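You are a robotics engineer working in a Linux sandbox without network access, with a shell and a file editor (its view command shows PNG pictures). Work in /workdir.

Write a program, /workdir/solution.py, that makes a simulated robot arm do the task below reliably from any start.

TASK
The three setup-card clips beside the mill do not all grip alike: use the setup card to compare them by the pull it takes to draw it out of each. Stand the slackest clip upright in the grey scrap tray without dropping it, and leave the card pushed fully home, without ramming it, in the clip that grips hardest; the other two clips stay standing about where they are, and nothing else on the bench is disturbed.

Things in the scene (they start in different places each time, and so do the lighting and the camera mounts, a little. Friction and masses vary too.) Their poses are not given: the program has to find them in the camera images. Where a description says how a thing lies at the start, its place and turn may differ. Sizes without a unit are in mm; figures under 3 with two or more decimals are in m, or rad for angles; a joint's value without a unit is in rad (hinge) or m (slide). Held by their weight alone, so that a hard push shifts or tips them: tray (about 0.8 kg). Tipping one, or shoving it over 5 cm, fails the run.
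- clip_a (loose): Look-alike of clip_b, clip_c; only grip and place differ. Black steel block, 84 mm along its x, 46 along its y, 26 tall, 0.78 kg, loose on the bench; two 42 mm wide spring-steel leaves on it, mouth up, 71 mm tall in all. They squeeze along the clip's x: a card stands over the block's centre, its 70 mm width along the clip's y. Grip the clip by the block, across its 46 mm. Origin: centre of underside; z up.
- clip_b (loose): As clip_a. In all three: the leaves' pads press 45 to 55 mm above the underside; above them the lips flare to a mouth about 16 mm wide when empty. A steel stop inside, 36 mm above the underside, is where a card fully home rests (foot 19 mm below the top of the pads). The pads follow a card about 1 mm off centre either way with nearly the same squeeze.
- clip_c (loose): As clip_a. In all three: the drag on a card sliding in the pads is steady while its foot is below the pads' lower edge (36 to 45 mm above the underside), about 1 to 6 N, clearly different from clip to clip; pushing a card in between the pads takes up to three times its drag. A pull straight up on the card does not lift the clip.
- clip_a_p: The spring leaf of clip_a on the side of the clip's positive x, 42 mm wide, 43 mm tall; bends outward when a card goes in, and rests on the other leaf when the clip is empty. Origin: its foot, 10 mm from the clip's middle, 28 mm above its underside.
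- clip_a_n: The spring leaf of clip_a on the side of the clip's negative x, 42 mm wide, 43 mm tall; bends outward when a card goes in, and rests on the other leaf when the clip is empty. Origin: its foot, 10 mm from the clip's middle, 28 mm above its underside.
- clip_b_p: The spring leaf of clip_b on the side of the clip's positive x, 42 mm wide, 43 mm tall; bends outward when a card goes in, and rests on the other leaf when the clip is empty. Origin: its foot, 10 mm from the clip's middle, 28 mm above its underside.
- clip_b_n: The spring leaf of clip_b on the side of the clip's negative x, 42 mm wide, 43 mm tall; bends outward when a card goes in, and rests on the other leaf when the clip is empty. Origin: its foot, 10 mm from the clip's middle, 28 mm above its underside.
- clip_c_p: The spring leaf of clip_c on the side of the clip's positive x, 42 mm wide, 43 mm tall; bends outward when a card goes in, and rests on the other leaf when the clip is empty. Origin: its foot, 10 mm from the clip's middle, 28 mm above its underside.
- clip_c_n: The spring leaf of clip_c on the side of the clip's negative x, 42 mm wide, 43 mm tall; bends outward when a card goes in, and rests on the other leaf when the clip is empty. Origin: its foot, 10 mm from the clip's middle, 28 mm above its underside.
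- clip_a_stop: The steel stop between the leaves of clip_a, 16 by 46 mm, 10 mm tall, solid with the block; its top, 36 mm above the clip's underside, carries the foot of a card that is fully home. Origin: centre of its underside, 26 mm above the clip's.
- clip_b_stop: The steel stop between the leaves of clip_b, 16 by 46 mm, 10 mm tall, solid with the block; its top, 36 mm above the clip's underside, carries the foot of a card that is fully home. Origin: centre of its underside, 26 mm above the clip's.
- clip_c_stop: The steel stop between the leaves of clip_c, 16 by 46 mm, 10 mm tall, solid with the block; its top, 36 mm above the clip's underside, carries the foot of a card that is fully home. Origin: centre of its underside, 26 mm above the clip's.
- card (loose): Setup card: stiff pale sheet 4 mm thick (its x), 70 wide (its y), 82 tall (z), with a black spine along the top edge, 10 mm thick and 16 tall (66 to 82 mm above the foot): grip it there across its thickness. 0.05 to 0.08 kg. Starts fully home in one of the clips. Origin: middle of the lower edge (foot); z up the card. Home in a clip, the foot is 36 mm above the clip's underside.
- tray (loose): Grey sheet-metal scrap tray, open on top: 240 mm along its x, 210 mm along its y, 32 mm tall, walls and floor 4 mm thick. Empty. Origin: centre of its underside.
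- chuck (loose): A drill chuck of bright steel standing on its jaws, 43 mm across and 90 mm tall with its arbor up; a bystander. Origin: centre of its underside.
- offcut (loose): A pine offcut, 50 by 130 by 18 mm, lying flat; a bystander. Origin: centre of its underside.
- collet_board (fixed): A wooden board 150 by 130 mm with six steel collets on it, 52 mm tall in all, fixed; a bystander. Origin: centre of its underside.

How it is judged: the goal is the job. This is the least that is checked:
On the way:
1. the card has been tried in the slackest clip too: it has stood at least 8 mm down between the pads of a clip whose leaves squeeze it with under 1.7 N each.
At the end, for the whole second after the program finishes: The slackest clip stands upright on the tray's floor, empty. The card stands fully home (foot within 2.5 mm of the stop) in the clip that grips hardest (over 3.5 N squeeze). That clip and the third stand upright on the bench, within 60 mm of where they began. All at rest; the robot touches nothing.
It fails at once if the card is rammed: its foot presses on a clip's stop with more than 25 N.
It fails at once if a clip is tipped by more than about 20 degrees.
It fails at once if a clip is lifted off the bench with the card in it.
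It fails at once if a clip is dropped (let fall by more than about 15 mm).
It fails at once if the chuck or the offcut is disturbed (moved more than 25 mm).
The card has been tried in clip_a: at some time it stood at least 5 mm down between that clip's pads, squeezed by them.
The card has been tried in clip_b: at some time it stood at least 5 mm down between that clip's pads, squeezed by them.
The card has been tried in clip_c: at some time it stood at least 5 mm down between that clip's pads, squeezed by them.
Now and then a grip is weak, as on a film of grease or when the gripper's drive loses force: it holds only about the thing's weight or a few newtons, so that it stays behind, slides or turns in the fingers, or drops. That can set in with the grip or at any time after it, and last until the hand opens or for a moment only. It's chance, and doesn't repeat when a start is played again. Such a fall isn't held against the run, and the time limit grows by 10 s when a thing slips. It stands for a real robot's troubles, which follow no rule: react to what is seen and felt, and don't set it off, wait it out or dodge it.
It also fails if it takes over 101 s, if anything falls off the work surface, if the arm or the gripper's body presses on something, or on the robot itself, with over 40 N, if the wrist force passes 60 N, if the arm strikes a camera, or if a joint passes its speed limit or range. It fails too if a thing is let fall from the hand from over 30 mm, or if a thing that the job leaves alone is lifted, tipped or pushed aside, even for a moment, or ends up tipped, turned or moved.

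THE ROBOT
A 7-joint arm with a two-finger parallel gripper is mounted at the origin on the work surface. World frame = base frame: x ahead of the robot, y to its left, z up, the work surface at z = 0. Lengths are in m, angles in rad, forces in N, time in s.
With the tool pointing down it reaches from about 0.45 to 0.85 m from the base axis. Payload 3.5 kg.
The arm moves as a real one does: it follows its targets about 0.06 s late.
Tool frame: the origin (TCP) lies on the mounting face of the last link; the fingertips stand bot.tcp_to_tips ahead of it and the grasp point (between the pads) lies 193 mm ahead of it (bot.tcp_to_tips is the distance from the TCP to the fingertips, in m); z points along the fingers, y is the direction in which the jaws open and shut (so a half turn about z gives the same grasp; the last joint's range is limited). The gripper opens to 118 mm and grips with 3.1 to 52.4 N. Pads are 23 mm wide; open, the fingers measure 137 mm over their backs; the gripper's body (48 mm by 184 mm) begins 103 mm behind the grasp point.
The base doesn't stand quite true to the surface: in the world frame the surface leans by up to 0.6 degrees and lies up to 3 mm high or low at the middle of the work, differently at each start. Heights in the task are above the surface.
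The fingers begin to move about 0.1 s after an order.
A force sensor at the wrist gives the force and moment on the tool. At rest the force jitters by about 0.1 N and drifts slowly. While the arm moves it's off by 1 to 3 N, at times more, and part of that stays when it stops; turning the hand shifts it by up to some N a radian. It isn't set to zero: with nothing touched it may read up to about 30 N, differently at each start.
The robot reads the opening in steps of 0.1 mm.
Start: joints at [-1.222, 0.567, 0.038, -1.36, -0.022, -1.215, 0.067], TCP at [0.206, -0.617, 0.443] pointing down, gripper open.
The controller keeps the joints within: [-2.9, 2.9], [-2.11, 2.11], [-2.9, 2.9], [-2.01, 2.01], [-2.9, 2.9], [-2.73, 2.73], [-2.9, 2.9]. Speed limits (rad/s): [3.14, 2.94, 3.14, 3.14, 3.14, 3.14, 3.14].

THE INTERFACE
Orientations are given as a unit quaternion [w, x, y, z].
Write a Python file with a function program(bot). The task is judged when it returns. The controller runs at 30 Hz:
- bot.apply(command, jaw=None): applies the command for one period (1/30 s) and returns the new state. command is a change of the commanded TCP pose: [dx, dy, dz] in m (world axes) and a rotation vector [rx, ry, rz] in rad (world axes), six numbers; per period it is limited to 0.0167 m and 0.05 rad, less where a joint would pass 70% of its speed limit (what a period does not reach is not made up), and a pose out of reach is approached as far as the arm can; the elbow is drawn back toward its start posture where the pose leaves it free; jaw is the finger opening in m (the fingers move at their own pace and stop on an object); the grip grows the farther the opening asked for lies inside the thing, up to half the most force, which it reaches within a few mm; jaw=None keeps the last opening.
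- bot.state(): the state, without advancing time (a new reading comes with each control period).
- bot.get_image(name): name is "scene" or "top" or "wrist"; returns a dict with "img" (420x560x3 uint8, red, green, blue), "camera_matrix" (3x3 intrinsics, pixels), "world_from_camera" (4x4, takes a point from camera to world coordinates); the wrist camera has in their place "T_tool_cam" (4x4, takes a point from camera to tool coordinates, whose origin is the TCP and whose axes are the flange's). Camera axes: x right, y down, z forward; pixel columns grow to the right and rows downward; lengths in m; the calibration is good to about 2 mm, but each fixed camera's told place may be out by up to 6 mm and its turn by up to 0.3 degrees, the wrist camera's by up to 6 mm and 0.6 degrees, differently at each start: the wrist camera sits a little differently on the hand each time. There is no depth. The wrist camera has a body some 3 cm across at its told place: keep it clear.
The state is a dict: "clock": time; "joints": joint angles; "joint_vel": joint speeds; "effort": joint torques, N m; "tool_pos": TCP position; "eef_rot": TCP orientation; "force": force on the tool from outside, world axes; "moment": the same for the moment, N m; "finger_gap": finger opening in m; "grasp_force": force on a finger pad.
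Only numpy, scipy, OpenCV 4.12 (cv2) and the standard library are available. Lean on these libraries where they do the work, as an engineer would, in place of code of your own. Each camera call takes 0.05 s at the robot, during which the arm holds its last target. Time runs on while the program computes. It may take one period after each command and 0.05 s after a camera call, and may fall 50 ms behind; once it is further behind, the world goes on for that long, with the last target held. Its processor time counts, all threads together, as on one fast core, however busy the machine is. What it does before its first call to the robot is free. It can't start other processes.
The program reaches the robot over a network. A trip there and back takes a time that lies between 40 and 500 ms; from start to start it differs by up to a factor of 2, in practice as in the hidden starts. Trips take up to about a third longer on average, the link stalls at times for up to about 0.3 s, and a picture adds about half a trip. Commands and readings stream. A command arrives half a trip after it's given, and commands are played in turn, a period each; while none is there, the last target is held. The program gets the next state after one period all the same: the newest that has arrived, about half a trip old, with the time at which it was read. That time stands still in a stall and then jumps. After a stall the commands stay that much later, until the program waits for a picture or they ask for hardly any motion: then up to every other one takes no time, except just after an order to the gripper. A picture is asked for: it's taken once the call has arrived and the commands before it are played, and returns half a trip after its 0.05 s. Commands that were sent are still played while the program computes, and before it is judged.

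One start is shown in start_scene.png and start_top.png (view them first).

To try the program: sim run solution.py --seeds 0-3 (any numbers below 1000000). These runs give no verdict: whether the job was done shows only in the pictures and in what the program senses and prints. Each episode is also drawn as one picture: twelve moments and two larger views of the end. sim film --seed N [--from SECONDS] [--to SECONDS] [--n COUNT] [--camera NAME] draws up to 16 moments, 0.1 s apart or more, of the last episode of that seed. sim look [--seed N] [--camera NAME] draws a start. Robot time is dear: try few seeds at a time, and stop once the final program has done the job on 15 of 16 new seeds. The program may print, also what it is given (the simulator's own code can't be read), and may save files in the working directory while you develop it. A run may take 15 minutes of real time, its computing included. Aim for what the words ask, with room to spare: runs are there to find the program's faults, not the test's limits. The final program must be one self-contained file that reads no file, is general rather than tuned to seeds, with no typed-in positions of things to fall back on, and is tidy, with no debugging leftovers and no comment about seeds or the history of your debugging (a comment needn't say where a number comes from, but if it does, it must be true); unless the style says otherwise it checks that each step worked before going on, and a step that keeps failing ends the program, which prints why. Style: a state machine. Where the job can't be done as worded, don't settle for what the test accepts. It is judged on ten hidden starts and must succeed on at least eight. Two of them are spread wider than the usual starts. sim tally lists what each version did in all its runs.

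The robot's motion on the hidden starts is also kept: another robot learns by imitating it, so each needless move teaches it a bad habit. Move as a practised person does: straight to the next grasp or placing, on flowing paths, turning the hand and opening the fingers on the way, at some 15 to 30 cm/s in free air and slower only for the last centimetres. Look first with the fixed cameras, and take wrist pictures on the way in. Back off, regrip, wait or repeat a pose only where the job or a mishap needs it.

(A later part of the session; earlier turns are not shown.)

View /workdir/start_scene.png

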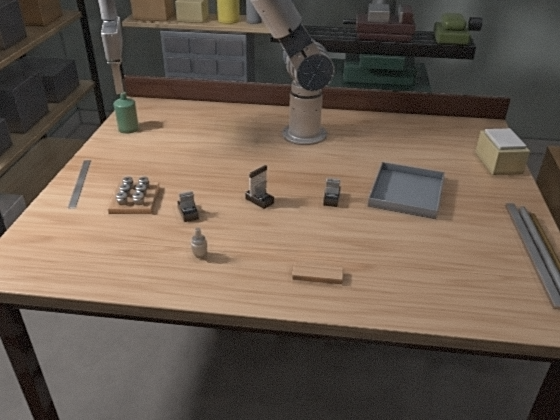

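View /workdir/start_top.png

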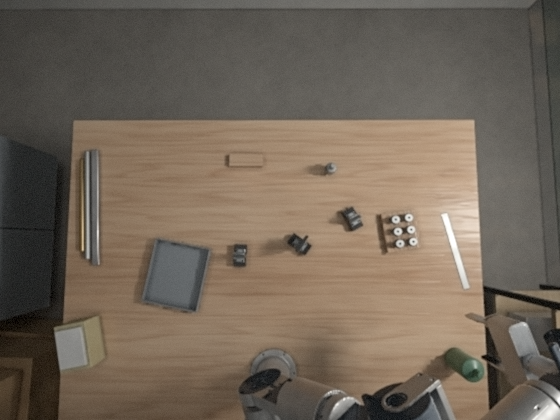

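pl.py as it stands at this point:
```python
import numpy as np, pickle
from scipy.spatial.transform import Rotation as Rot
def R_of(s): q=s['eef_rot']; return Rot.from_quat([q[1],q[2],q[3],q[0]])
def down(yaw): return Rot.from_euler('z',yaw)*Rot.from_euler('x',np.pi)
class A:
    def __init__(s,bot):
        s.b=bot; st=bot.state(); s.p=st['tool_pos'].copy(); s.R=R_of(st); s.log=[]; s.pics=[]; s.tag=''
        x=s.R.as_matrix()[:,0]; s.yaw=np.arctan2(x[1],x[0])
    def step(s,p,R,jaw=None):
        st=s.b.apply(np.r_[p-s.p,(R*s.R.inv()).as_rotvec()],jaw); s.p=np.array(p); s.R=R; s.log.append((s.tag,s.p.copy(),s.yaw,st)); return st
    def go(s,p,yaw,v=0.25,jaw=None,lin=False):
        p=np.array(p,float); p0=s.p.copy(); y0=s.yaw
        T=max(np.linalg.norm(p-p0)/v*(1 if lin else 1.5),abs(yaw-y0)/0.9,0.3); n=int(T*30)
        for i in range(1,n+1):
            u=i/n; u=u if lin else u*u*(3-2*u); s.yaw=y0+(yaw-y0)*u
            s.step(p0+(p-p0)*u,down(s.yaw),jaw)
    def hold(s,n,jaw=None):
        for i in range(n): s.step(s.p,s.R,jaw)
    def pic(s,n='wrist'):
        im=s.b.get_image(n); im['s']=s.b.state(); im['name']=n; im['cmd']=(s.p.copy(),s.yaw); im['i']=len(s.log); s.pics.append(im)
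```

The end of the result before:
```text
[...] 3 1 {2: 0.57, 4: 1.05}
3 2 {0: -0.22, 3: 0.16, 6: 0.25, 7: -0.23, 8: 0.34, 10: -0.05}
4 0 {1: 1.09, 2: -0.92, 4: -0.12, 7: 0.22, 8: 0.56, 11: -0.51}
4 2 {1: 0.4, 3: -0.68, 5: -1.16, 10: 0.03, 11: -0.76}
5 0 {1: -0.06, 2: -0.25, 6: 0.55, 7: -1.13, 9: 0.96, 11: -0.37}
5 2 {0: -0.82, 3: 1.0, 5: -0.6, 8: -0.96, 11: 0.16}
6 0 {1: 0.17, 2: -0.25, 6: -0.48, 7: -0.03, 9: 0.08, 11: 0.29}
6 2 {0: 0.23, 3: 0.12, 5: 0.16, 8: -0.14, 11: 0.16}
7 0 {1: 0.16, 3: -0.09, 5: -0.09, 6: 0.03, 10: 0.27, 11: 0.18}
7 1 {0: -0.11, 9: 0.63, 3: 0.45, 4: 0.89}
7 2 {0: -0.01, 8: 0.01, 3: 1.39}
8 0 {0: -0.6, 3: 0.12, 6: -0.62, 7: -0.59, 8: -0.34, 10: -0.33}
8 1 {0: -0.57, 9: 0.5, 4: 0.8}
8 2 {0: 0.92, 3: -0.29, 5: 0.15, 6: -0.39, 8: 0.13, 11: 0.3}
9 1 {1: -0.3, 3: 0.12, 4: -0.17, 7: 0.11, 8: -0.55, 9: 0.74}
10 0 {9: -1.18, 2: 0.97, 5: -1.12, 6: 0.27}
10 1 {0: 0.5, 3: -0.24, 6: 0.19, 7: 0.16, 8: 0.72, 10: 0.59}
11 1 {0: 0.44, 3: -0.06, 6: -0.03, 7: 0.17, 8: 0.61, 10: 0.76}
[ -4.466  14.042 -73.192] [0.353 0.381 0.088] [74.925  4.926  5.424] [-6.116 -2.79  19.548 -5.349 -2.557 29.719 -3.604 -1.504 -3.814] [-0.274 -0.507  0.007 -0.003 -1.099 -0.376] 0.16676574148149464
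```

```bash
cd /workdir; cat >> t5.py <<'E'
print('----')
for k,p in enumerate(W[1:],1):
    i=p['i']; s=p['s']
    f=lambda s:(s['tool_pos']+R_of(s).apply([0,0,.33]))
    print(k,[(round(l[3]['clock']-s['clock'],2),((f(l[3])-f(s))*1e3).round(1).tolist()) for l in log[i-1:i+3:3]],s['joint_vel'])
def res3(z,l=False):
    x=z[:24]; d=z[24:].reshape(-1,6)
    r=[((proj(x,np.linalg.solve(frame(d[k,:3])@tool(W[k])@frame(rotvec=d[k,3:])@cam(x),clip(x,i)),pts)-uv)*n).sum(1)+np.where(pts[:,2]>.025,x[18],x[19]) for k,i,pts,uv,n,ids in M]
    return r if l else np.r_[np.concatenate([a*np.where(m[2][:,2]>.025,1,.3) for a,m in zip(r,M)]),x[20:]*[1,1,.1,.1],(d*[500,500,500,200,200,200]).ravel(),x[6]*1e3]
z=least_squares(res3,np.r_[x,np.zeros(72)],loss='soft_l1',f_scale=.3,x_scale='jac').x; y=z[:24]
print(y[:3]*1e3,np.degrees(y[3:6]),y[6:9]*1e3,(y-x0)[9:18]*1e3,y[18:],np.median(np.abs(res3(z))));print(z[24:].reshape(-1,6)*1e3)
for r,m in zip(res3(z,True),M): print(m[0],m[1],{int(e):round(float(np.median(r[m[5]==e])),2) for e in set(m[5])})
E
python3 t5.py | sed -n '/----/,$p'
```

```text
----
1 [(-0.26, [1.2, 0.8, 1.4]), (0.11, [0.1, 0.3, -0.1])] [ 0.005  0.005 -0.004  0.002  0.007 -0.001 -0.006]
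2 [(-0.27, [2.6, 3.3, 0.4]), (0.1, [-0.1, 0.5, -0.3])] [ 0.003 -0.    -0.    -0.006  0.002  0.009 -0.002]
3 [(-0.27, [1.6, -0.5, -0.1]), (0.1, [0.9, -0.3, 0.4])] [ 0.001 -0.     0.001  0.001 -0.002  0.001 -0.004]
4 [(-0.27, [3.9, -1.1, 0.6]), (0.1, [0.0, 0.0, 0.0])] [ 0.004  0.     0.003  0.002 -0.001  0.004 -0.003]
5 [(-0.29, [1.2, 2.2, -0.8]), (0.1, [-0.0, 0.1, -0.0])] [ 0.001  0.     0.004 -0.     0.003  0.001 -0.004]
6 [(-0.27, [2.2, -0.6, 0.8]), (0.09, [0.2, 0.0, -0.0])] [ 0.003 -0.002  0.001  0.002 -0.     0.005 -0.002]
7 [(-0.27, [0.0, -1.8, 2.1]), (0.11, [-0.6, -1.1, -0.3])] [-0.017  0.006  0.009  0.001 -0.009 -0.007  0.003]
8 [(-0.28, [-2.4, -1.1, -3.3]), (0.09, [-0.2, -0.1, -0.2])] [-0.004 -0.01  -0.002 -0.014 -0.001  0.016  0.002]
9 [(-0.35, [-0.3, 0.3, -0.3]), (0.1, [0.0, -0.0, 0.0])] [ 0.     0.002  0.005  0.    -0.     0.003  0.001]
10 [(-0.26, [0.5, 1.0, -0.1]), (0.1, [-0.1, 0.4, 0.0])] [ 0.007  0.003 -0.016 -0.001  0.013 -0.004 -0.003]
11 [(-0.27, [0.1, -0.1, -0.6]), (0.1, [0.3, 0.1, 0.5])] [ 0.003 -0.014 -0.003  0.001  0.004  0.    -0.001]
[-4.865 -4.251 -0.872] [0.094 0.486 0.102] [0.001 7.371 4.701] [-6.342 -3.097 17.023 -5.794 -1.984 27.8   -3.495 -1.399 -6.66 ] [-0.128 -0.673  0.006 -0.    -0.48   0.819] 0.06752510264289016
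[[-0.     0.     0.    -0.    -0.    -0.   ]
 [ 0.137 -0.504  0.976 -0.493 -1.011 -1.697]
 [ 0.59   0.347  0.563  1.312  0.439 -0.253]
 [ 0.247  0.437  0.003 -2.577  0.202 -1.136]
 [ 0.103 -0.315  0.102 -1.521 -0.488 -0.417]
 [-0.076 -0.046 -0.793  1.918 -0.224  1.948]
 [ 0.295 -0.095 -0.732 -0.235 -0.712  2.032]
 [-0.548 -0.682  0.277 -0.556  1.555  0.15 ]
 [-1.038 -0.217 -1.618  0.756  0.523 -2.152]
 [-0.397  0.032 -0.301 -0.518 -0.76   2.495]
 [ 0.354  0.415  0.894  1.712  0.568  0.752]
 [-0.126  0.621 -0.005  0.105  0.117 -0.641]]
1 0 {1: -0.05, 3: -0.56, 4: -0.35, 7: -0.04, 8: -0.13, 9: -0.95}
1 1 {1: -0.03, 2: -0.03, 4: 0.04, 7: 0.16, 8: -0.08, 11: 0.04}
1 2 {0: 0.03, 3: -0.06, 6: 0.02, 7: 0.07, 8: -0.26, 10: -0.05}
2 0 {1: -0.16, 3: -0.31, 4: -0.59, 7: -0.17, 8: -0.01, 9: -2.6}
2 1 {1: 0.01, 2: -0.07, 4: 0.05, 7: 0.34, 8: -0.1, 11: 0.22}
2 2 {0: -0.15, 3: 0.02, 6: -0.03, 7: 0.03, 8: 0.12, 10: 0.22}
3 0 {1: -0.24, 3: -0.63, 4: -0.33, 8: 0.14, 9: -0.11}
3 1 {2: 0.08, 4: 0.17}
3 2 {0: -0.12, 3: -0.03, 6: -0.05, 7: 0.06, 8: -0.0, 10: 0.04}
4 0 {1: 0.01, 2: -0.05, 4: -0.06, 7: 0.01, 8: 0.02, 11: 0.15}
4 2 {1: -0.07, 3: -0.1, 5: -0.17, 10: 0.02, 11: -0.16}
5 0 {1: 0.01, 2: -0.29, 6: -0.08, 7: -0.07, 9: 0.21, 11: 0.24}
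5 2 {0: -0.02, 3: 0.0, 5: -0.03, 8: -0.47, 11: 0.01}
6 0 {1: 0.03, 2: -0.06, 6: -0.1, 7: -0.03, 9: 0.36, 11: 0.36}
6 2 {0: 0.18, 3: 0.04, 5: 0.08, 8: -0.15, 11: 0.05}
7 0 {1: 0.16, 3: 0.1, 5: -0.23, 6: 0.04, 10: 0.1, 11: 0.03}
7 1 {0: 0.18, 9: -0.25, 3: 0.07, 4: 0.12}
7 2 {0: 0.4, 8: -0.27, 3: 0.61}
8 0 {0: -0.18, 3: 0.08, 6: 0.03, 7: -0.51, 8: 0.18, 10: -0.33}
8 1 {0: 0.03, 9: -0.36, 4: 0.14}
8 2 {0: 0.51, 3: 0.03, 5: -0.04, 6: 0.13, 8: 0.11, 11: 0.4}
9 1 {1: -0.01, 3: -0.03, 4: -0.16, 7: 0.03, 8: -0.43, 9: 0.5}
10 0 {9: -1.03, 2: 0.3, 5: -1.97, 6: 0.88}
10 1 {0: 0.06, 3: -0.03, 6: 0.04, 7: 0.1, 8: 0.16, 10: 0.13}
11 1 {0: 0.12, 3: 0.05, 6: -0.1, 7: -0.03, 8: 0.13, 10: 0.22}
```

```bash
cd /workdir; cat >> pl.py <<'E'
def fk(q):
    import cv2
    T=np.eye(4); T[2,3]=.283
    for a,s,qq,o in zip([2,1,2,1,2,1,2],[1,1,1,-1,1,-1,1],q,[(0,.0827,0),(0,0,.5143),(0,-.0692,0),(0,0,.3945),(0,-.0459,0),(0,0,.1352),(0,0,0)]):
        A=np.eye(4); A[:3,:3]=cv2.Rodrigues(np.eye(3)[a]*s*qq)[0]; A[:3,3]=A[:3,:3]@o; T=T@A
    return T@np.diag([-1,-1,1,1.])
E
cat >> t5.py <<'E'
print('====')
from pl import fk
JJ=np.array([l[3]['joints'] for l in log])
def lastdir(p):
    q=np.vstack([JJ[:p['i']],p['s']['joints']]); b=.001; y=q[0].copy()
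    for a in q: y=np.clip(y,a-b,a+b)
    return (y-q[-1])/b
LD=[lastdir(p) for p in W]
for name,mask in dict(off=[1,0,0,0],time=[0,1,0,0],back=[0,0,1,0],flex=[0,0,0,1],offtime=[1,1,0,0],offback=[1,0,1,0],all=[1,1,1,1]).items():
  def res4(z):
    x=z[:24]; d=z[24:]
    TT=[fk(p['s']['joints']+mask[0]*d[:7]+mask[1]*d[7]*50*p['s']['joint_vel']+mask[2]*d[8:15]*ld+mask[3]*d[15]*p['s']['effort']/30) for p,ld in zip(W,LD)]
    r=[((proj(x,np.linalg.solve(TT[k]@cam(x),clip(x,i)),pts)-uv)*n).sum(1)+np.where(pts[:,2]>.025,x[18],x[19]) for k,i,pts,uv,n,ids in M]
    return np.r_[np.concatenate([a*np.where(m[2][:,2]>.025,1,.3) for a,m in zip(r,M)]),x[20:]*[1,1,.1,.1],d*200,x[6]*1e3]
  z=least_squares(res4,np.r_[y,np.zeros(16)],loss='soft_l1',f_scale=.3,x_scale='jac').x
  print(name,np.median(np.abs(res4(z))),z[:9]*1e3,z[18:24],z[24:]*1e3)
E
python3 t5.py | sed -n '/====/,$p'
```

```text
====
off 0.15579348823211828 [-3.517 -0.482 -7.956  8.241  7.419  2.213  0.033 -6.622  6.607] [-0.334 -0.715  0.013  0.004  0.414  1.282] [  0.003  17.552   2.018  11.319  -1.055 -10.038  -0.      0.      0.      0.      0.      0.      0.      0.      0.      0.   ]
time 0.16374978008646643 [-4.032 -3.986 -0.821  4.258  7.082  1.671  0.08   2.909  5.033] [-0.267 -0.528  0.008 -0.002 -0.289  0.335] [0.    0.    0.    0.    0.    0.    0.    0.299 0.    0.    0.    0.    0.    0.    0.    0.   ]
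back 0.11723834749901108 [-3.571 -3.898  1.493  2.711  5.834  1.11  -0.008  1.175  8.052] [-0.243 -0.649  0.002 -0.004 -0.37   1.205] [-0.    -0.     0.     0.    -0.     0.     0.     0.    -0.032 -0.254  0.374 -0.603  1.141 -1.42   1.094  0.   ]
flex 0.16825183006367403 [-3.794 -4.077 -0.61   4.602  7.257  1.545  0.082  3.013  5.176] [-0.263 -0.517  0.008 -0.003  0.055  0.126] [0.    0.    0.    0.    0.    0.    0.    0.    0.    0.    0.    0.    0.    0.    0.    0.193]
offtime 0.15491929839718496 [-3.706 -0.655 -7.013  8.019  7.457  2.224  0.026 -6.083  6.306] [-0.335 -0.705  0.012  0.004  0.182  1.388] [  0.002  16.099   1.858  10.768  -0.882 -10.009  -0.      0.231   0.      0.      0.      0.      0.      0.      0.      0.   ]
offback 0.10987692563171336 [-4.476 -1.17  -5.38   2.289  8.558  1.777 -0.025 -6.733 10.735] [-0.277 -0.771  0.009  0.002 -0.352  3.143] [-0.004 15.388  4.148 10.768  0.691 -9.383  0.     0.    -2.621 -0.006 -1.663 -1.144  1.128 -1.818  1.038  0.   ]
all 0.1042456803364972 [ -3.645  -0.135  -9.523   3.82    9.467   3.496  -0.04  -10.938  11.304] [-0.3   -0.828  0.014  0.004  1.184  2.772] [ -0.006  23.178   4.631  15.64   -0.014 -12.848   0.     -1.783  -4.038   0.404  -2.216  -0.729   1.114  -1.427   0.992  -0.191]
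```

```bash
cd /workdir; sed -n '1,/^pickle.dump/p' t5.py | grep -v '^for r,m' > t6.py; cat >> t6.py <<'E'
print('----')
x[:9]=[-.0045,-.004,-.0005,.002,.007,.0017,0,.005,.005]
def padbox(a,g,s):
    ys=sorted([s*(g/2+a[3]),s*(g/2+a[4])]); return np.array([[-a[0],ys[0],a[1]],[a[0],ys[1],a[2]]])
a=np.array([.0105,.155,.2035,0,.002]); z=np.r_[x,a,np.zeros(72)]
for it in range(4):
    x=z[:24]; a=z[24:29]; F=[]; ims=[]
    for k,p in enumerate(W):
        v=View(p['img'],K,cam(x)); g=p['s']['finger_gap']; im=cv2.resize(p['img'][...,::-1],None,fx=3,fy=3)
        if g<.03: continue
        for s in (1,-1):
            b=padbox(a,g,s); pts,uv,n,ids=v.edges(np.eye(4),b,.0015)
            if s==-1 and g<.06: continue
            d,ok=locate(v,uv,n,[7,4,3,2][it]); F.append((k,s,g,((pts-b[0])/(b[1]-b[0]))[ok],(uv+d[:,None]*n)[ok],n[ok],ids[ok]))
            for q in uv: cv2.circle(im,tuple((q*3+1).round().astype(int)),1,(0,255,0))
        ims.append(im[740:1150,400:1600])
    def rp(z): 
        x=z[:24]; a=z[24:29]; out=[]
        for k,s,g,u,uv,n,ids in F:
            b=padbox(a,g,s); out.append(((proj(x,np.linalg.inv(cam(x)),b[0]+u*(b[1]-b[0]))-uv)*n).sum(1))
        return out
    def res5(z):
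        x=z[:24]; d=z[29:].reshape(-1,6)
        r=[((proj(x,np.linalg.solve(frame(d[k,:3])@tool(W[k])@frame(rotvec=d[k,3:])@cam(x),clip(x,i)),pts)-uv)*n).sum(1)+np.where(pts[:,2]>.025,x[18],x[19]) for k,i,pts,uv,n,ids in M]
        return np.r_[np.concatenate([a*np.where(m[2][:,2]>.025,1,.3) for a,m in zip(r,M)]),x[20:]*[1,1e3,.3,.3],(d*[2000,2000,2000,700,700,700]).ravel(),.5*np.concatenate(rp(z)),(z[26]-.2035)*1e3]
    z=least_squares(res5,z,loss='soft_l1',f_scale=.3,x_scale='jac',max_nfev=25).x
    print(z[:9]*1e3,z[18:24],z[24:29]*1e3)
for r,m in zip(rp(z),F): print(m[:3],{int(e):round(float(np.median(r[m[6]==e])),2) for e in set(m[6])})
cv2.imwrite('m.png',np.vstack(ims[:4]))
E
python3 t6.py | sed -n '/----/,$p'
```

View /workdir/m.png

```text
----
[-5.362 -3.396  1.675  4.514 10.302 -3.504  0.175  7.465  4.329] [-0.154 -0.677 -0.002 -0.    -1.379  0.436] [ 10.409 153.601 203.505  -0.082   1.783]
[-5.436 -3.185  1.771  4.72  10.305 -4.57   0.129  7.751  4.315] [-0.163 -0.684 -0.002 -0.    -1.435  0.485] [ 10.451 152.06  203.507  -0.137   1.655]
[-5.468 -3.102  1.729  4.056  9.444 -5.197  0.188  7.41   4.634] [-0.175 -0.688 -0.001  0.    -1.793  0.75 ] [ 10.491 150.633 203.508  -0.163   1.56 ]
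[-5.925 -2.374  2.247  6.069 10.362 -8.23  -0.083  8.969  4.221] [-0.134 -0.644 -0.003 -0.    -1.931  0.96 ] [ 10.521 149.946 203.507  -0.207   1.33 ]
(0, 1, 0.11787199999999999) {1: -0.24, 2: -0.61, 7: 0.78, 8: 0.09, 11: 0.15}
(0, -1, 0.11787199999999999) {0: 1.57, 9: -0.22, 10: -0.17, 3: 0.17}
(1, 1, 0.11787199999999999) {1: -0.28, 2: -0.9, 7: 0.73, 8: 0.16, 11: 0.23}
(1, -1, 0.11787199999999999) {0: 1.94, 9: -0.33, 10: -0.3, 3: 0.29}
(2, 1, 0.080064) {1: -0.16, 2: -0.72, 7: 1.12, 8: -0.17, 11: 0.16}
(2, -1, 0.080064) {0: 0.38, 3: 0.24, 4: -1.0, 9: 0.05, 10: -0.47}
(3, 1, 0.040032) {1: -0.08, 2: -1.96, 7: 1.56, 8: -0.16, 11: -0.15}
(7, 1, 0.070056) {1: -0.15, 2: -2.48, 7: 1.19, 8: -0.17, 11: 0.04}
(7, -1, 0.070056) {0: 1.03, 3: 0.07, 4: 0.47, 9: 0.19, 10: 2.92}
(8, 1, 0.070056) {1: -0.18, 2: 0.02, 7: 1.15, 8: -0.2, 11: 0.11}
(8, -1, 0.070056) {0: 0.57, 3: -0.1, 4: 1.59, 9: 0.11, 10: 2.93}
(9, 1, 0.11787199999999999) {1: -0.28, 2: -1.23, 7: 0.69, 8: 0.17, 11: 0.2}
(9, -1, 0.11787199999999999) {0: 1.98, 9: -0.31, 10: -0.37, 3: 0.27}
(10, 1, 0.11787199999999999) {1: -0.27, 2: -0.32, 7: 0.68, 8: 0.18, 11: 0.08}
(10, -1, 0.11787199999999999) {0: 1.41, 9: 0.12, 10: -0.24, 3: 0.3}
(11, 1, 0.11787199999999999) {1: -0.26, 2: -0.06, 7: 0.69, 8: 0.13, 11: 0.12}
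(11, -1, 0.11787199999999999) {0: 1.37, 9: 0.08, 10: -0.28, 3: 0.28}
```

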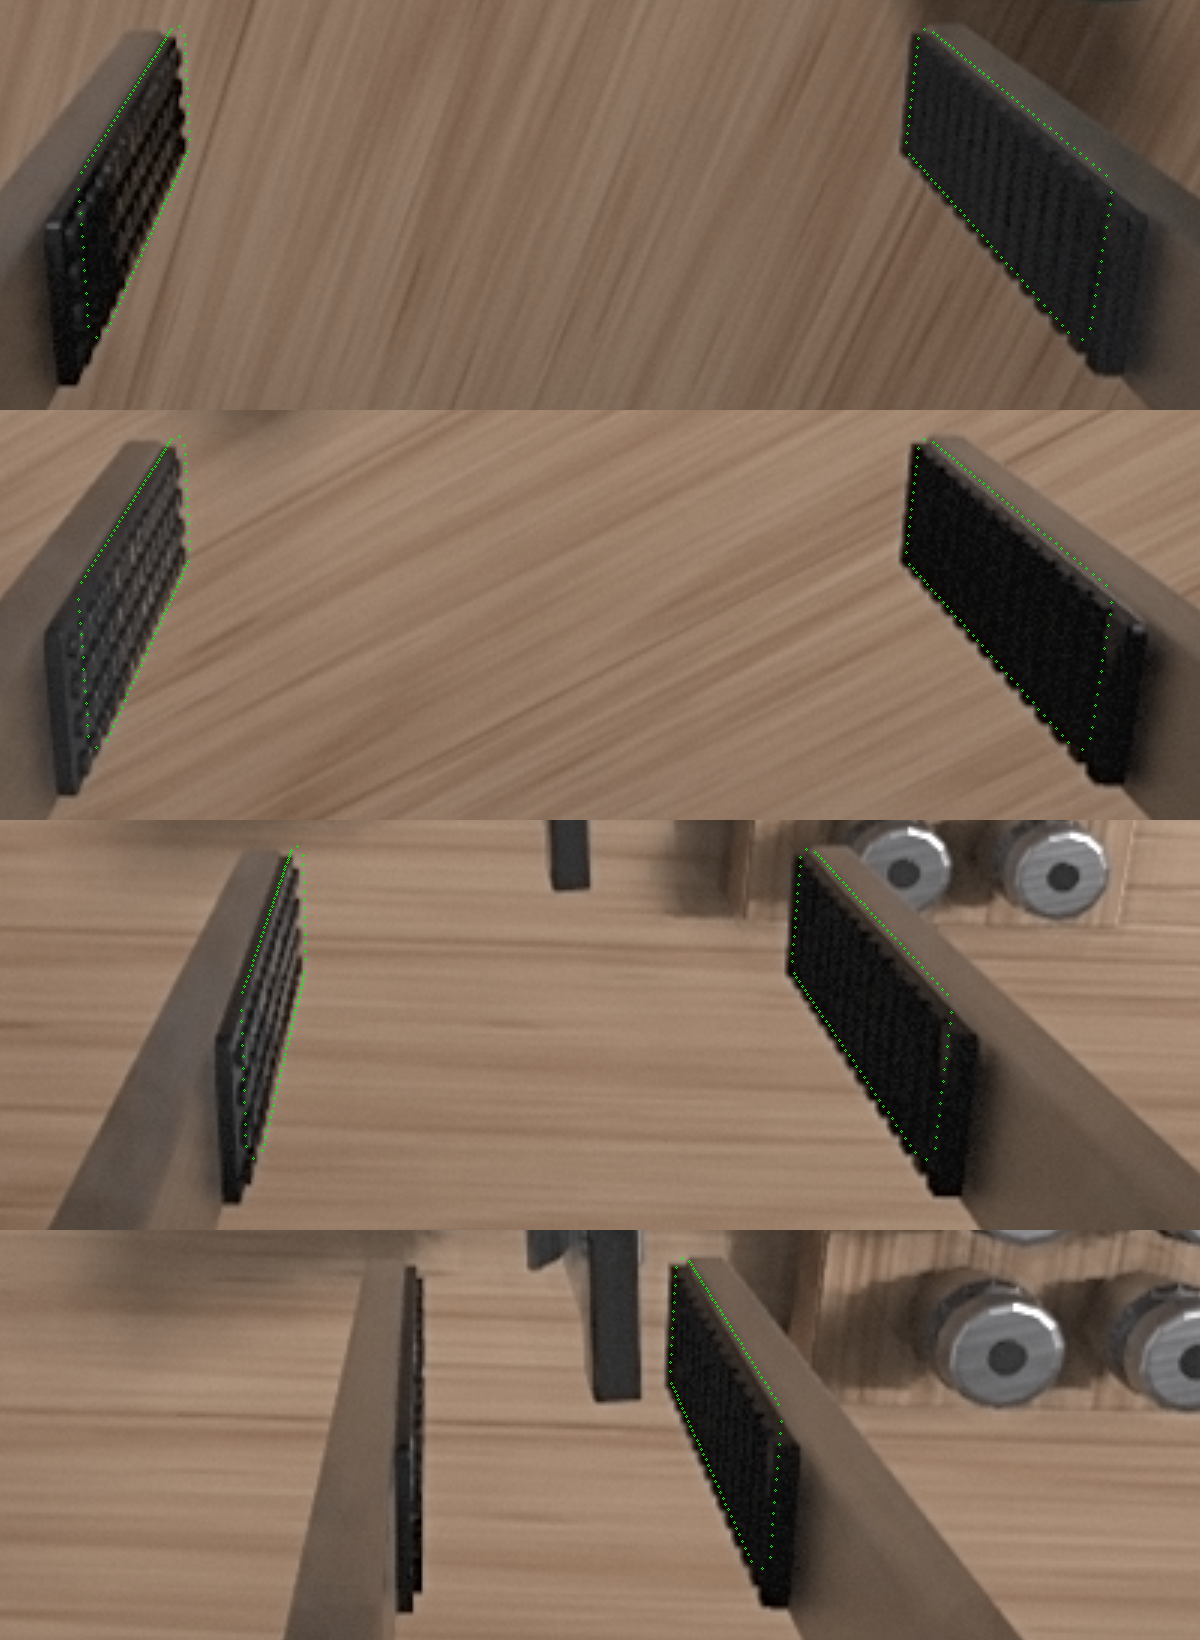

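```bash
cd /workdir; sed -i 's/\[.0105,.155,.2035,0,.002\]/[.0105,.144,.2035,0,.002]/; s/\[7,4,3,2\]/[4,3,2,2]/' t6.py; python3 t6.py | sed -n '/----/,$p'
```

View /workdir/m.png

```text
----
[-5.403 -3.541  0.947  3.744  8.976 -4.102  0.614  6.893  4.689] [-0.173 -0.68  -0.    -0.    -1.861  0.448] [ 10.432 144.577 203.505   0.009   1.944]
[-6.367 -3.028  1.601  3.431  9.69  -9.073  0.217  7.863  4.742] [-0.171 -0.668 -0.001  0.    -3.215  0.748] [ 10.447 143.183 203.512  -0.182   1.557]
[-6.837 -2.77   2.493  6.337 10.623 -5.827 -0.568  9.219  3.43 ] [-0.124 -0.636 -0.003 -0.    -2.284  0.485] [ 10.264 143.257 203.507   1.046   0.15 ]
[-7.349 -3.998  0.289  4.461  8.358  1.611  0.914  7.356  3.407] [-0.145 -0.639 -0.001  0.    -3.445 -0.176] [  9.944 141.667 203.5     1.657   1.423]
(0, 1, 0.11787199999999999) {8: -0.98, 11: 0.23, 7: 0.48}
(0, -1, 0.11787199999999999) {0: 2.04, 9: 0.03, 10: -2.28}
(1, 1, 0.11787199999999999) {1: 1.71, 2: -0.93, 11: -0.33}
(1, -1, 0.11787199999999999) {0: -0.41, 9: 0.07, 10: 0.27}
(2, 1, 0.080064) {8: 0.87, 1: -1.03, 2: -0.78, 7: 0.91}
(2, -1, 0.080064) {0: 1.51, 10: -0.43}
(3, 1, 0.040032) {2: 3.15, 4: -0.34, 7: -1.93, 8: -0.37, 11: -1.15}
(7, 1, 0.070056) {1: 0.7, 2: 1.74, 7: -2.32, 8: -0.6, 11: 0.3}
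(7, -1, 0.070056) {0: 2.06, 10: -0.35}
(8, 1, 0.070056) {1: 0.91, 11: 0.19, 4: 2.35, 7: -2.29}
(8, -1, 0.070056) {0: 0.97, 10: -0.35}
(9, 1, 0.11787199999999999) {2: -0.23, 11: 0.33}
(9, -1, 0.11787199999999999) {0: 0.37, 9: -0.0, 10: 0.22}
(10, 1, 0.11787199999999999) {8: -0.25, 1: -0.15, 2: -0.9, 11: 0.18}
(10, -1, 0.11787199999999999) {0: -0.12, 9: 0.08, 10: 0.55}
(11, 1, 0.11787199999999999) {1: 0.09, 2: -0.33, 11: 0.23}
(11, -1, 0.11787199999999999) {0: 0.15, 9: 0.08, 10: 0.54}
```

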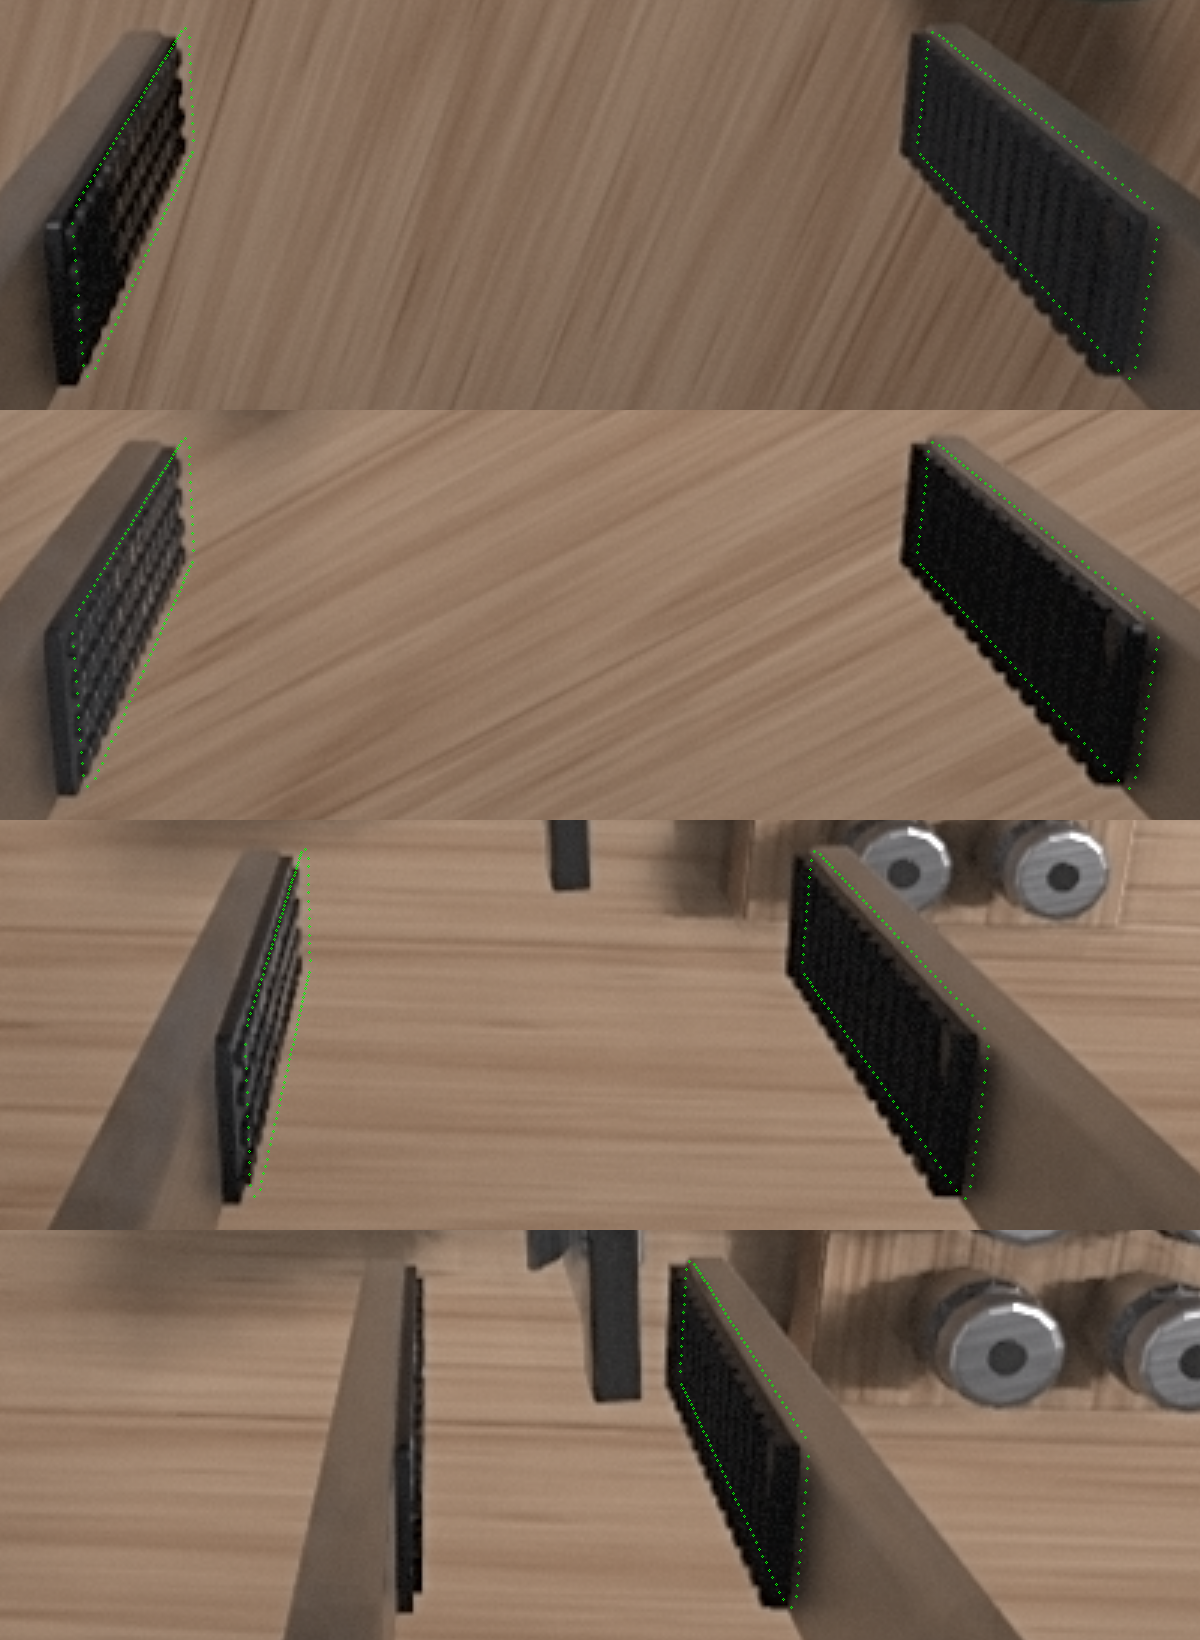

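```bash
cd /workdir; sed -n '1,/^pickle.dump/p' t5.py | grep -v '^for r,m' > t6.py; cat >> t6.py <<'E'
print('----')
x[:9]=[-.005,-.0035,.0005,.003,.008,0,0,.005,.005]; x[20:]=0
def pad(a,g,s):
    wt,wr,z0,z1,e,t=a; yi,yb=s*(g/2+e),s*(g/2+t)
    E=np.array([[[wt,yi,z1],[-wt,yi,z1]],[[-wt,yi,z1],[-wr,yi,z0]],[[-wr,yb,z0],[wr,yb,z0]],[[wr,yb,z0],[wt,yb,z1]]])
    u=np.linspace(.12,.88,16)[None,:,None]
    return (E[:,:1]*(1-u)+E[:,1:]*u).reshape(-1,3),np.repeat(E[:,1]-E[:,0],16,0),np.repeat(np.arange(4),16)
a=np.array([.0095,.0105,.144,.2035,0,.002]); z=np.r_[x,a,np.zeros(72)]
for it in range(4):
    x=z[:24]; a=z[24:30]; F=[]; ims=[]
    for k,p in enumerate(W):
        v=View(p['img'],K,cam(x)); g=p['s']['finger_gap']; im=cv2.resize(p['img'][...,::-1],None,fx=3,fy=3)
        if g<.06: continue
        for s in (1,-1):
            pts,dr,ids=pad(a,g,s); uv=v.pixels(np.eye(4),pts); al=v.pixels(np.eye(4),pts+.01*dr)-uv; n=al[:,::-1]*[1,-1]/np.linalg.norm(al,axis=1)[:,None]; n*=np.sign((n*(uv-uv.mean(0))).sum(1))[:,None]
            d,ok=locate(v,uv,n,[4,3,2,2][it]); F.append((k,s,g,ok,(uv+d[:,None]*n)[ok],n[ok],ids[ok]))
            for q in uv: cv2.circle(im,tuple((q*3+1).round().astype(int)),1,(0,255,0))
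        ims.append(im[740:1150,400:1600])
    def rp(z): return [((proj(z[:24],np.linalg.inv(cam(z)),pad(z[24:30],g,s)[0][ok])-uv)*n).sum(1) for k,s,g,ok,uv,n,ids in F]
    def res5(z):
        x=z[:24]; d=z[30:].reshape(-1,6)
        r=[((proj(x,np.linalg.solve(frame(d[k,:3])@tool(W[k])@frame(rotvec=d[k,3:])@cam(x),clip(x,i)),pts)-uv)*n).sum(1)+np.where(pts[:,2]>.025,x[18],x[19]) for k,i,pts,uv,n,ids in M]
        return np.r_[np.concatenate([a*np.where(m[2][:,2]>.025,1,.3) for a,m in zip(r,M)]),x[20:]*[1e3,1e3,100,100],(d*[2000,2000,2000,700,700,700]).ravel(),.5*np.concatenate(rp(z)),(z[27]-.2035)*1e3]
    z=least_squares(res5,z,loss='soft_l1',f_scale=.3,x_scale='jac',max_nfev=25).x
    print(z[:9]*1e3,z[18:24],z[24:30]*1e3)
for r,m in zip(rp(z),F): print(m[:3],{int(e):round(float(np.median(r[m[6]==e])),2) for e in set(m[6])})
print(z[9:18])
cv2.imwrite('m.png',np.vstack(ims[:3]))
E
python3 t6.py | sed -n '/----/,$p'
```

View /workdir/m.png

```text
----
[-6.604 -2.07   1.092  8.74  18.54  -9.553 -0.072 12.72   2.36 ] [-0.11  -0.694  0.     0.    -0.    -0.   ] [ 11.152  11.001 140.767 203.511   0.029   0.659]
[-6.205 -1.942  1.003  8.449 16.886 -7.894  0.247 12.118  2.4  ] [-0.138 -0.706 -0.    -0.    -0.    -0.   ] [ 11.421  11.309 139.36  203.509   0.086   0.093]
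[-5.875 -1.864  1.327  8.976 15.716 -6.545 -0.    11.911  2.611] [-0.146 -0.7   -0.    -0.    -0.     0.   ] [ 11.352  11.347 139.25  203.509  -0.012  -0.011]
[-5.804 -1.864  1.227  8.945 15.346 -6.392  0.105 11.737  2.667] [-0.148 -0.7   -0.    -0.    -0.     0.   ] [ 11.359  11.38  139.139 203.509   0.01   -0.024]
(0, 1, 0.11787199999999999) {0: -0.14, 1: 0.12, 2: 0.53, 3: 0.39}
(0, -1, 0.11787199999999999) {0: 0.33, 1: -0.33, 2: 0.68, 3: -1.21}
(1, 1, 0.11787199999999999) {0: -0.01, 1: 0.32, 2: 0.08, 3: 0.77}
(1, -1, 0.11787199999999999) {0: 0.31, 1: -0.31, 2: 2.03, 3: -1.35}
(2, 1, 0.080064) {0: -0.24, 1: -0.02, 2: -1.26, 3: -0.21}
(2, -1, 0.080064) {0: -0.09, 1: -0.26, 2: 0.58, 3: 1.62}
(7, 1, 0.070056) {0: -0.14, 1: -0.15, 2: -1.79, 3: -0.63}
(7, -1, 0.070056) {0: 0.17, 1: -0.21, 2: 0.05, 3: 0.86}
(8, 1, 0.070056) {0: -0.14, 1: -0.24, 2: -1.79, 3: -0.19}
(8, -1, 0.070056) {0: 0.35, 1: -0.26, 2: 0.16, 3: 0.78}
(9, 1, 0.11787199999999999) {0: -0.03, 1: 0.25, 2: 0.01, 3: 0.67}
(9, -1, 0.11787199999999999) {0: 0.1, 1: -0.39, 3: -1.44}
(10, 1, 0.11787199999999999) {0: 0.01, 1: 0.18, 2: 0.53, 3: 0.29}
(10, -1, 0.11787199999999999) {0: 0.28, 1: 0.29, 2: 1.83, 3: -1.33}
(11, 1, 0.11787199999999999) {0: 0.01, 1: 0.16, 2: 0.5, 3: 0.34}
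(11, -1, 0.11787199999999999) {0: 0.24, 1: 0.24, 2: 2.07, 3: -1.41}
[ 0.65  -0.144  0.863  0.481  0.017  2.341  0.5   -0.261  1.678]
```

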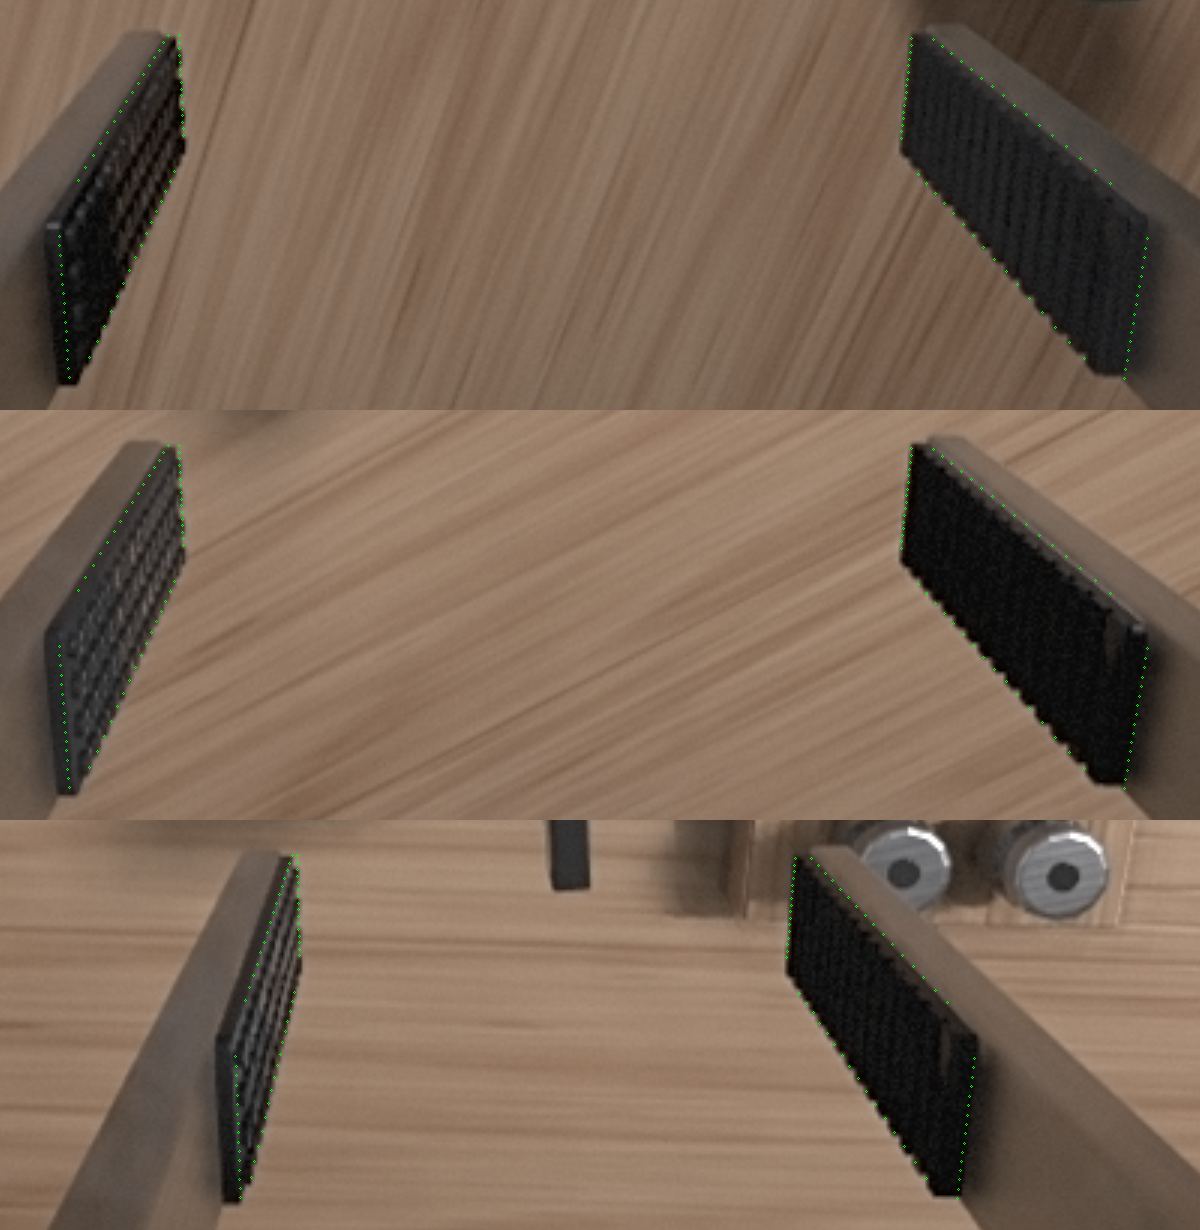

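```bash
cd /workdir; sed -i 's/\[.0095,.0105,.144,.2035,0,.002\]/[.0112,.011,.1405,.2035,0,.002]/; s/\[4,3,2,2\]/[3,3,2,2]/' t6.py; python3 t6.py | sed -n '/----/,$p'
```

View /workdir/m.png

```text
----
[-4.666 -3.275  0.603  5.726 10.223 -0.898  0.828  7.737  3.925] [-0.183 -0.714 -0.     0.    -0.     0.   ] [ 10.638  10.798 139.271 203.503   0.075   1.752]
[-4.39  -3.896  0.704  4.17   9.217  0.131  0.742  6.594  4.206] [-0.192 -0.723  0.     0.    -0.    -0.   ] [ 10.318  10.377 140.896 203.501   0.053   2.19 ]
[-4.17  -4.16   0.949  3.599  8.532  1.488  0.475  6.068  4.226] [-0.193 -0.717  0.    -0.    -0.    -0.   ] [ 10.156  10.242 142.238 203.5    -0.019   2.38 ]
[-4.122 -4.278  0.935  3.293  8.373  1.853  0.482  5.86   4.232] [-0.194 -0.717  0.    -0.     0.    -0.   ] [ 10.107  10.209 142.63  203.5    -0.016   2.47 ]
(0, 1, 0.11787199999999999) {0: -0.18, 1: -0.39, 2: 0.24, 3: -0.13}
(0, -1, 0.11787199999999999) {0: -0.13, 1: 0.37, 2: 0.08, 3: 0.39}
(1, 1, 0.11787199999999999) {0: -0.02, 1: -0.11, 2: -0.03, 3: 0.06}
(1, -1, 0.11787199999999999) {0: -0.14, 1: 0.21, 2: -0.14, 3: 0.21}
(2, 1, 0.080064) {0: -0.08, 1: -0.22, 2: -0.1, 3: -0.05}
(2, -1, 0.080064) {0: -0.37, 1: -0.14, 2: 0.06, 3: -0.05}
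(7, 1, 0.070056) {0: 0.02, 1: -0.22, 2: -0.3, 3: -0.31}
(7, -1, 0.070056) {0: -0.33, 1: -0.21, 2: -0.08, 3: 0.02}
(8, 1, 0.070056) {0: 0.02, 1: -0.22, 2: -0.26, 3: 0.05}
(8, -1, 0.070056) {0: -0.04, 1: -0.27, 2: -0.14, 3: -0.08}
(9, 1, 0.11787199999999999) {0: -0.0, 1: -0.17, 2: -0.17, 3: -0.01}
(9, -1, 0.11787199999999999) {0: -0.18, 1: 0.14, 2: -0.08, 3: 0.21}
(10, 1, 0.11787199999999999) {0: 0.0, 1: -0.25, 2: 0.7, 3: -0.29}
(10, -1, 0.11787199999999999) {0: -0.09, 1: 0.88, 2: 0.04, 3: 0.26}
(11, 1, 0.11787199999999999) {0: -0.01, 1: -0.16, 2: 0.47, 3: -0.33}
(11, -1, 0.11787199999999999) {0: -0.09, 1: 0.8, 2: 0.02, 3: 0.26}
[ 0.65  -0.144  0.855  0.482  0.019  2.332  0.498 -0.26   1.669]
```

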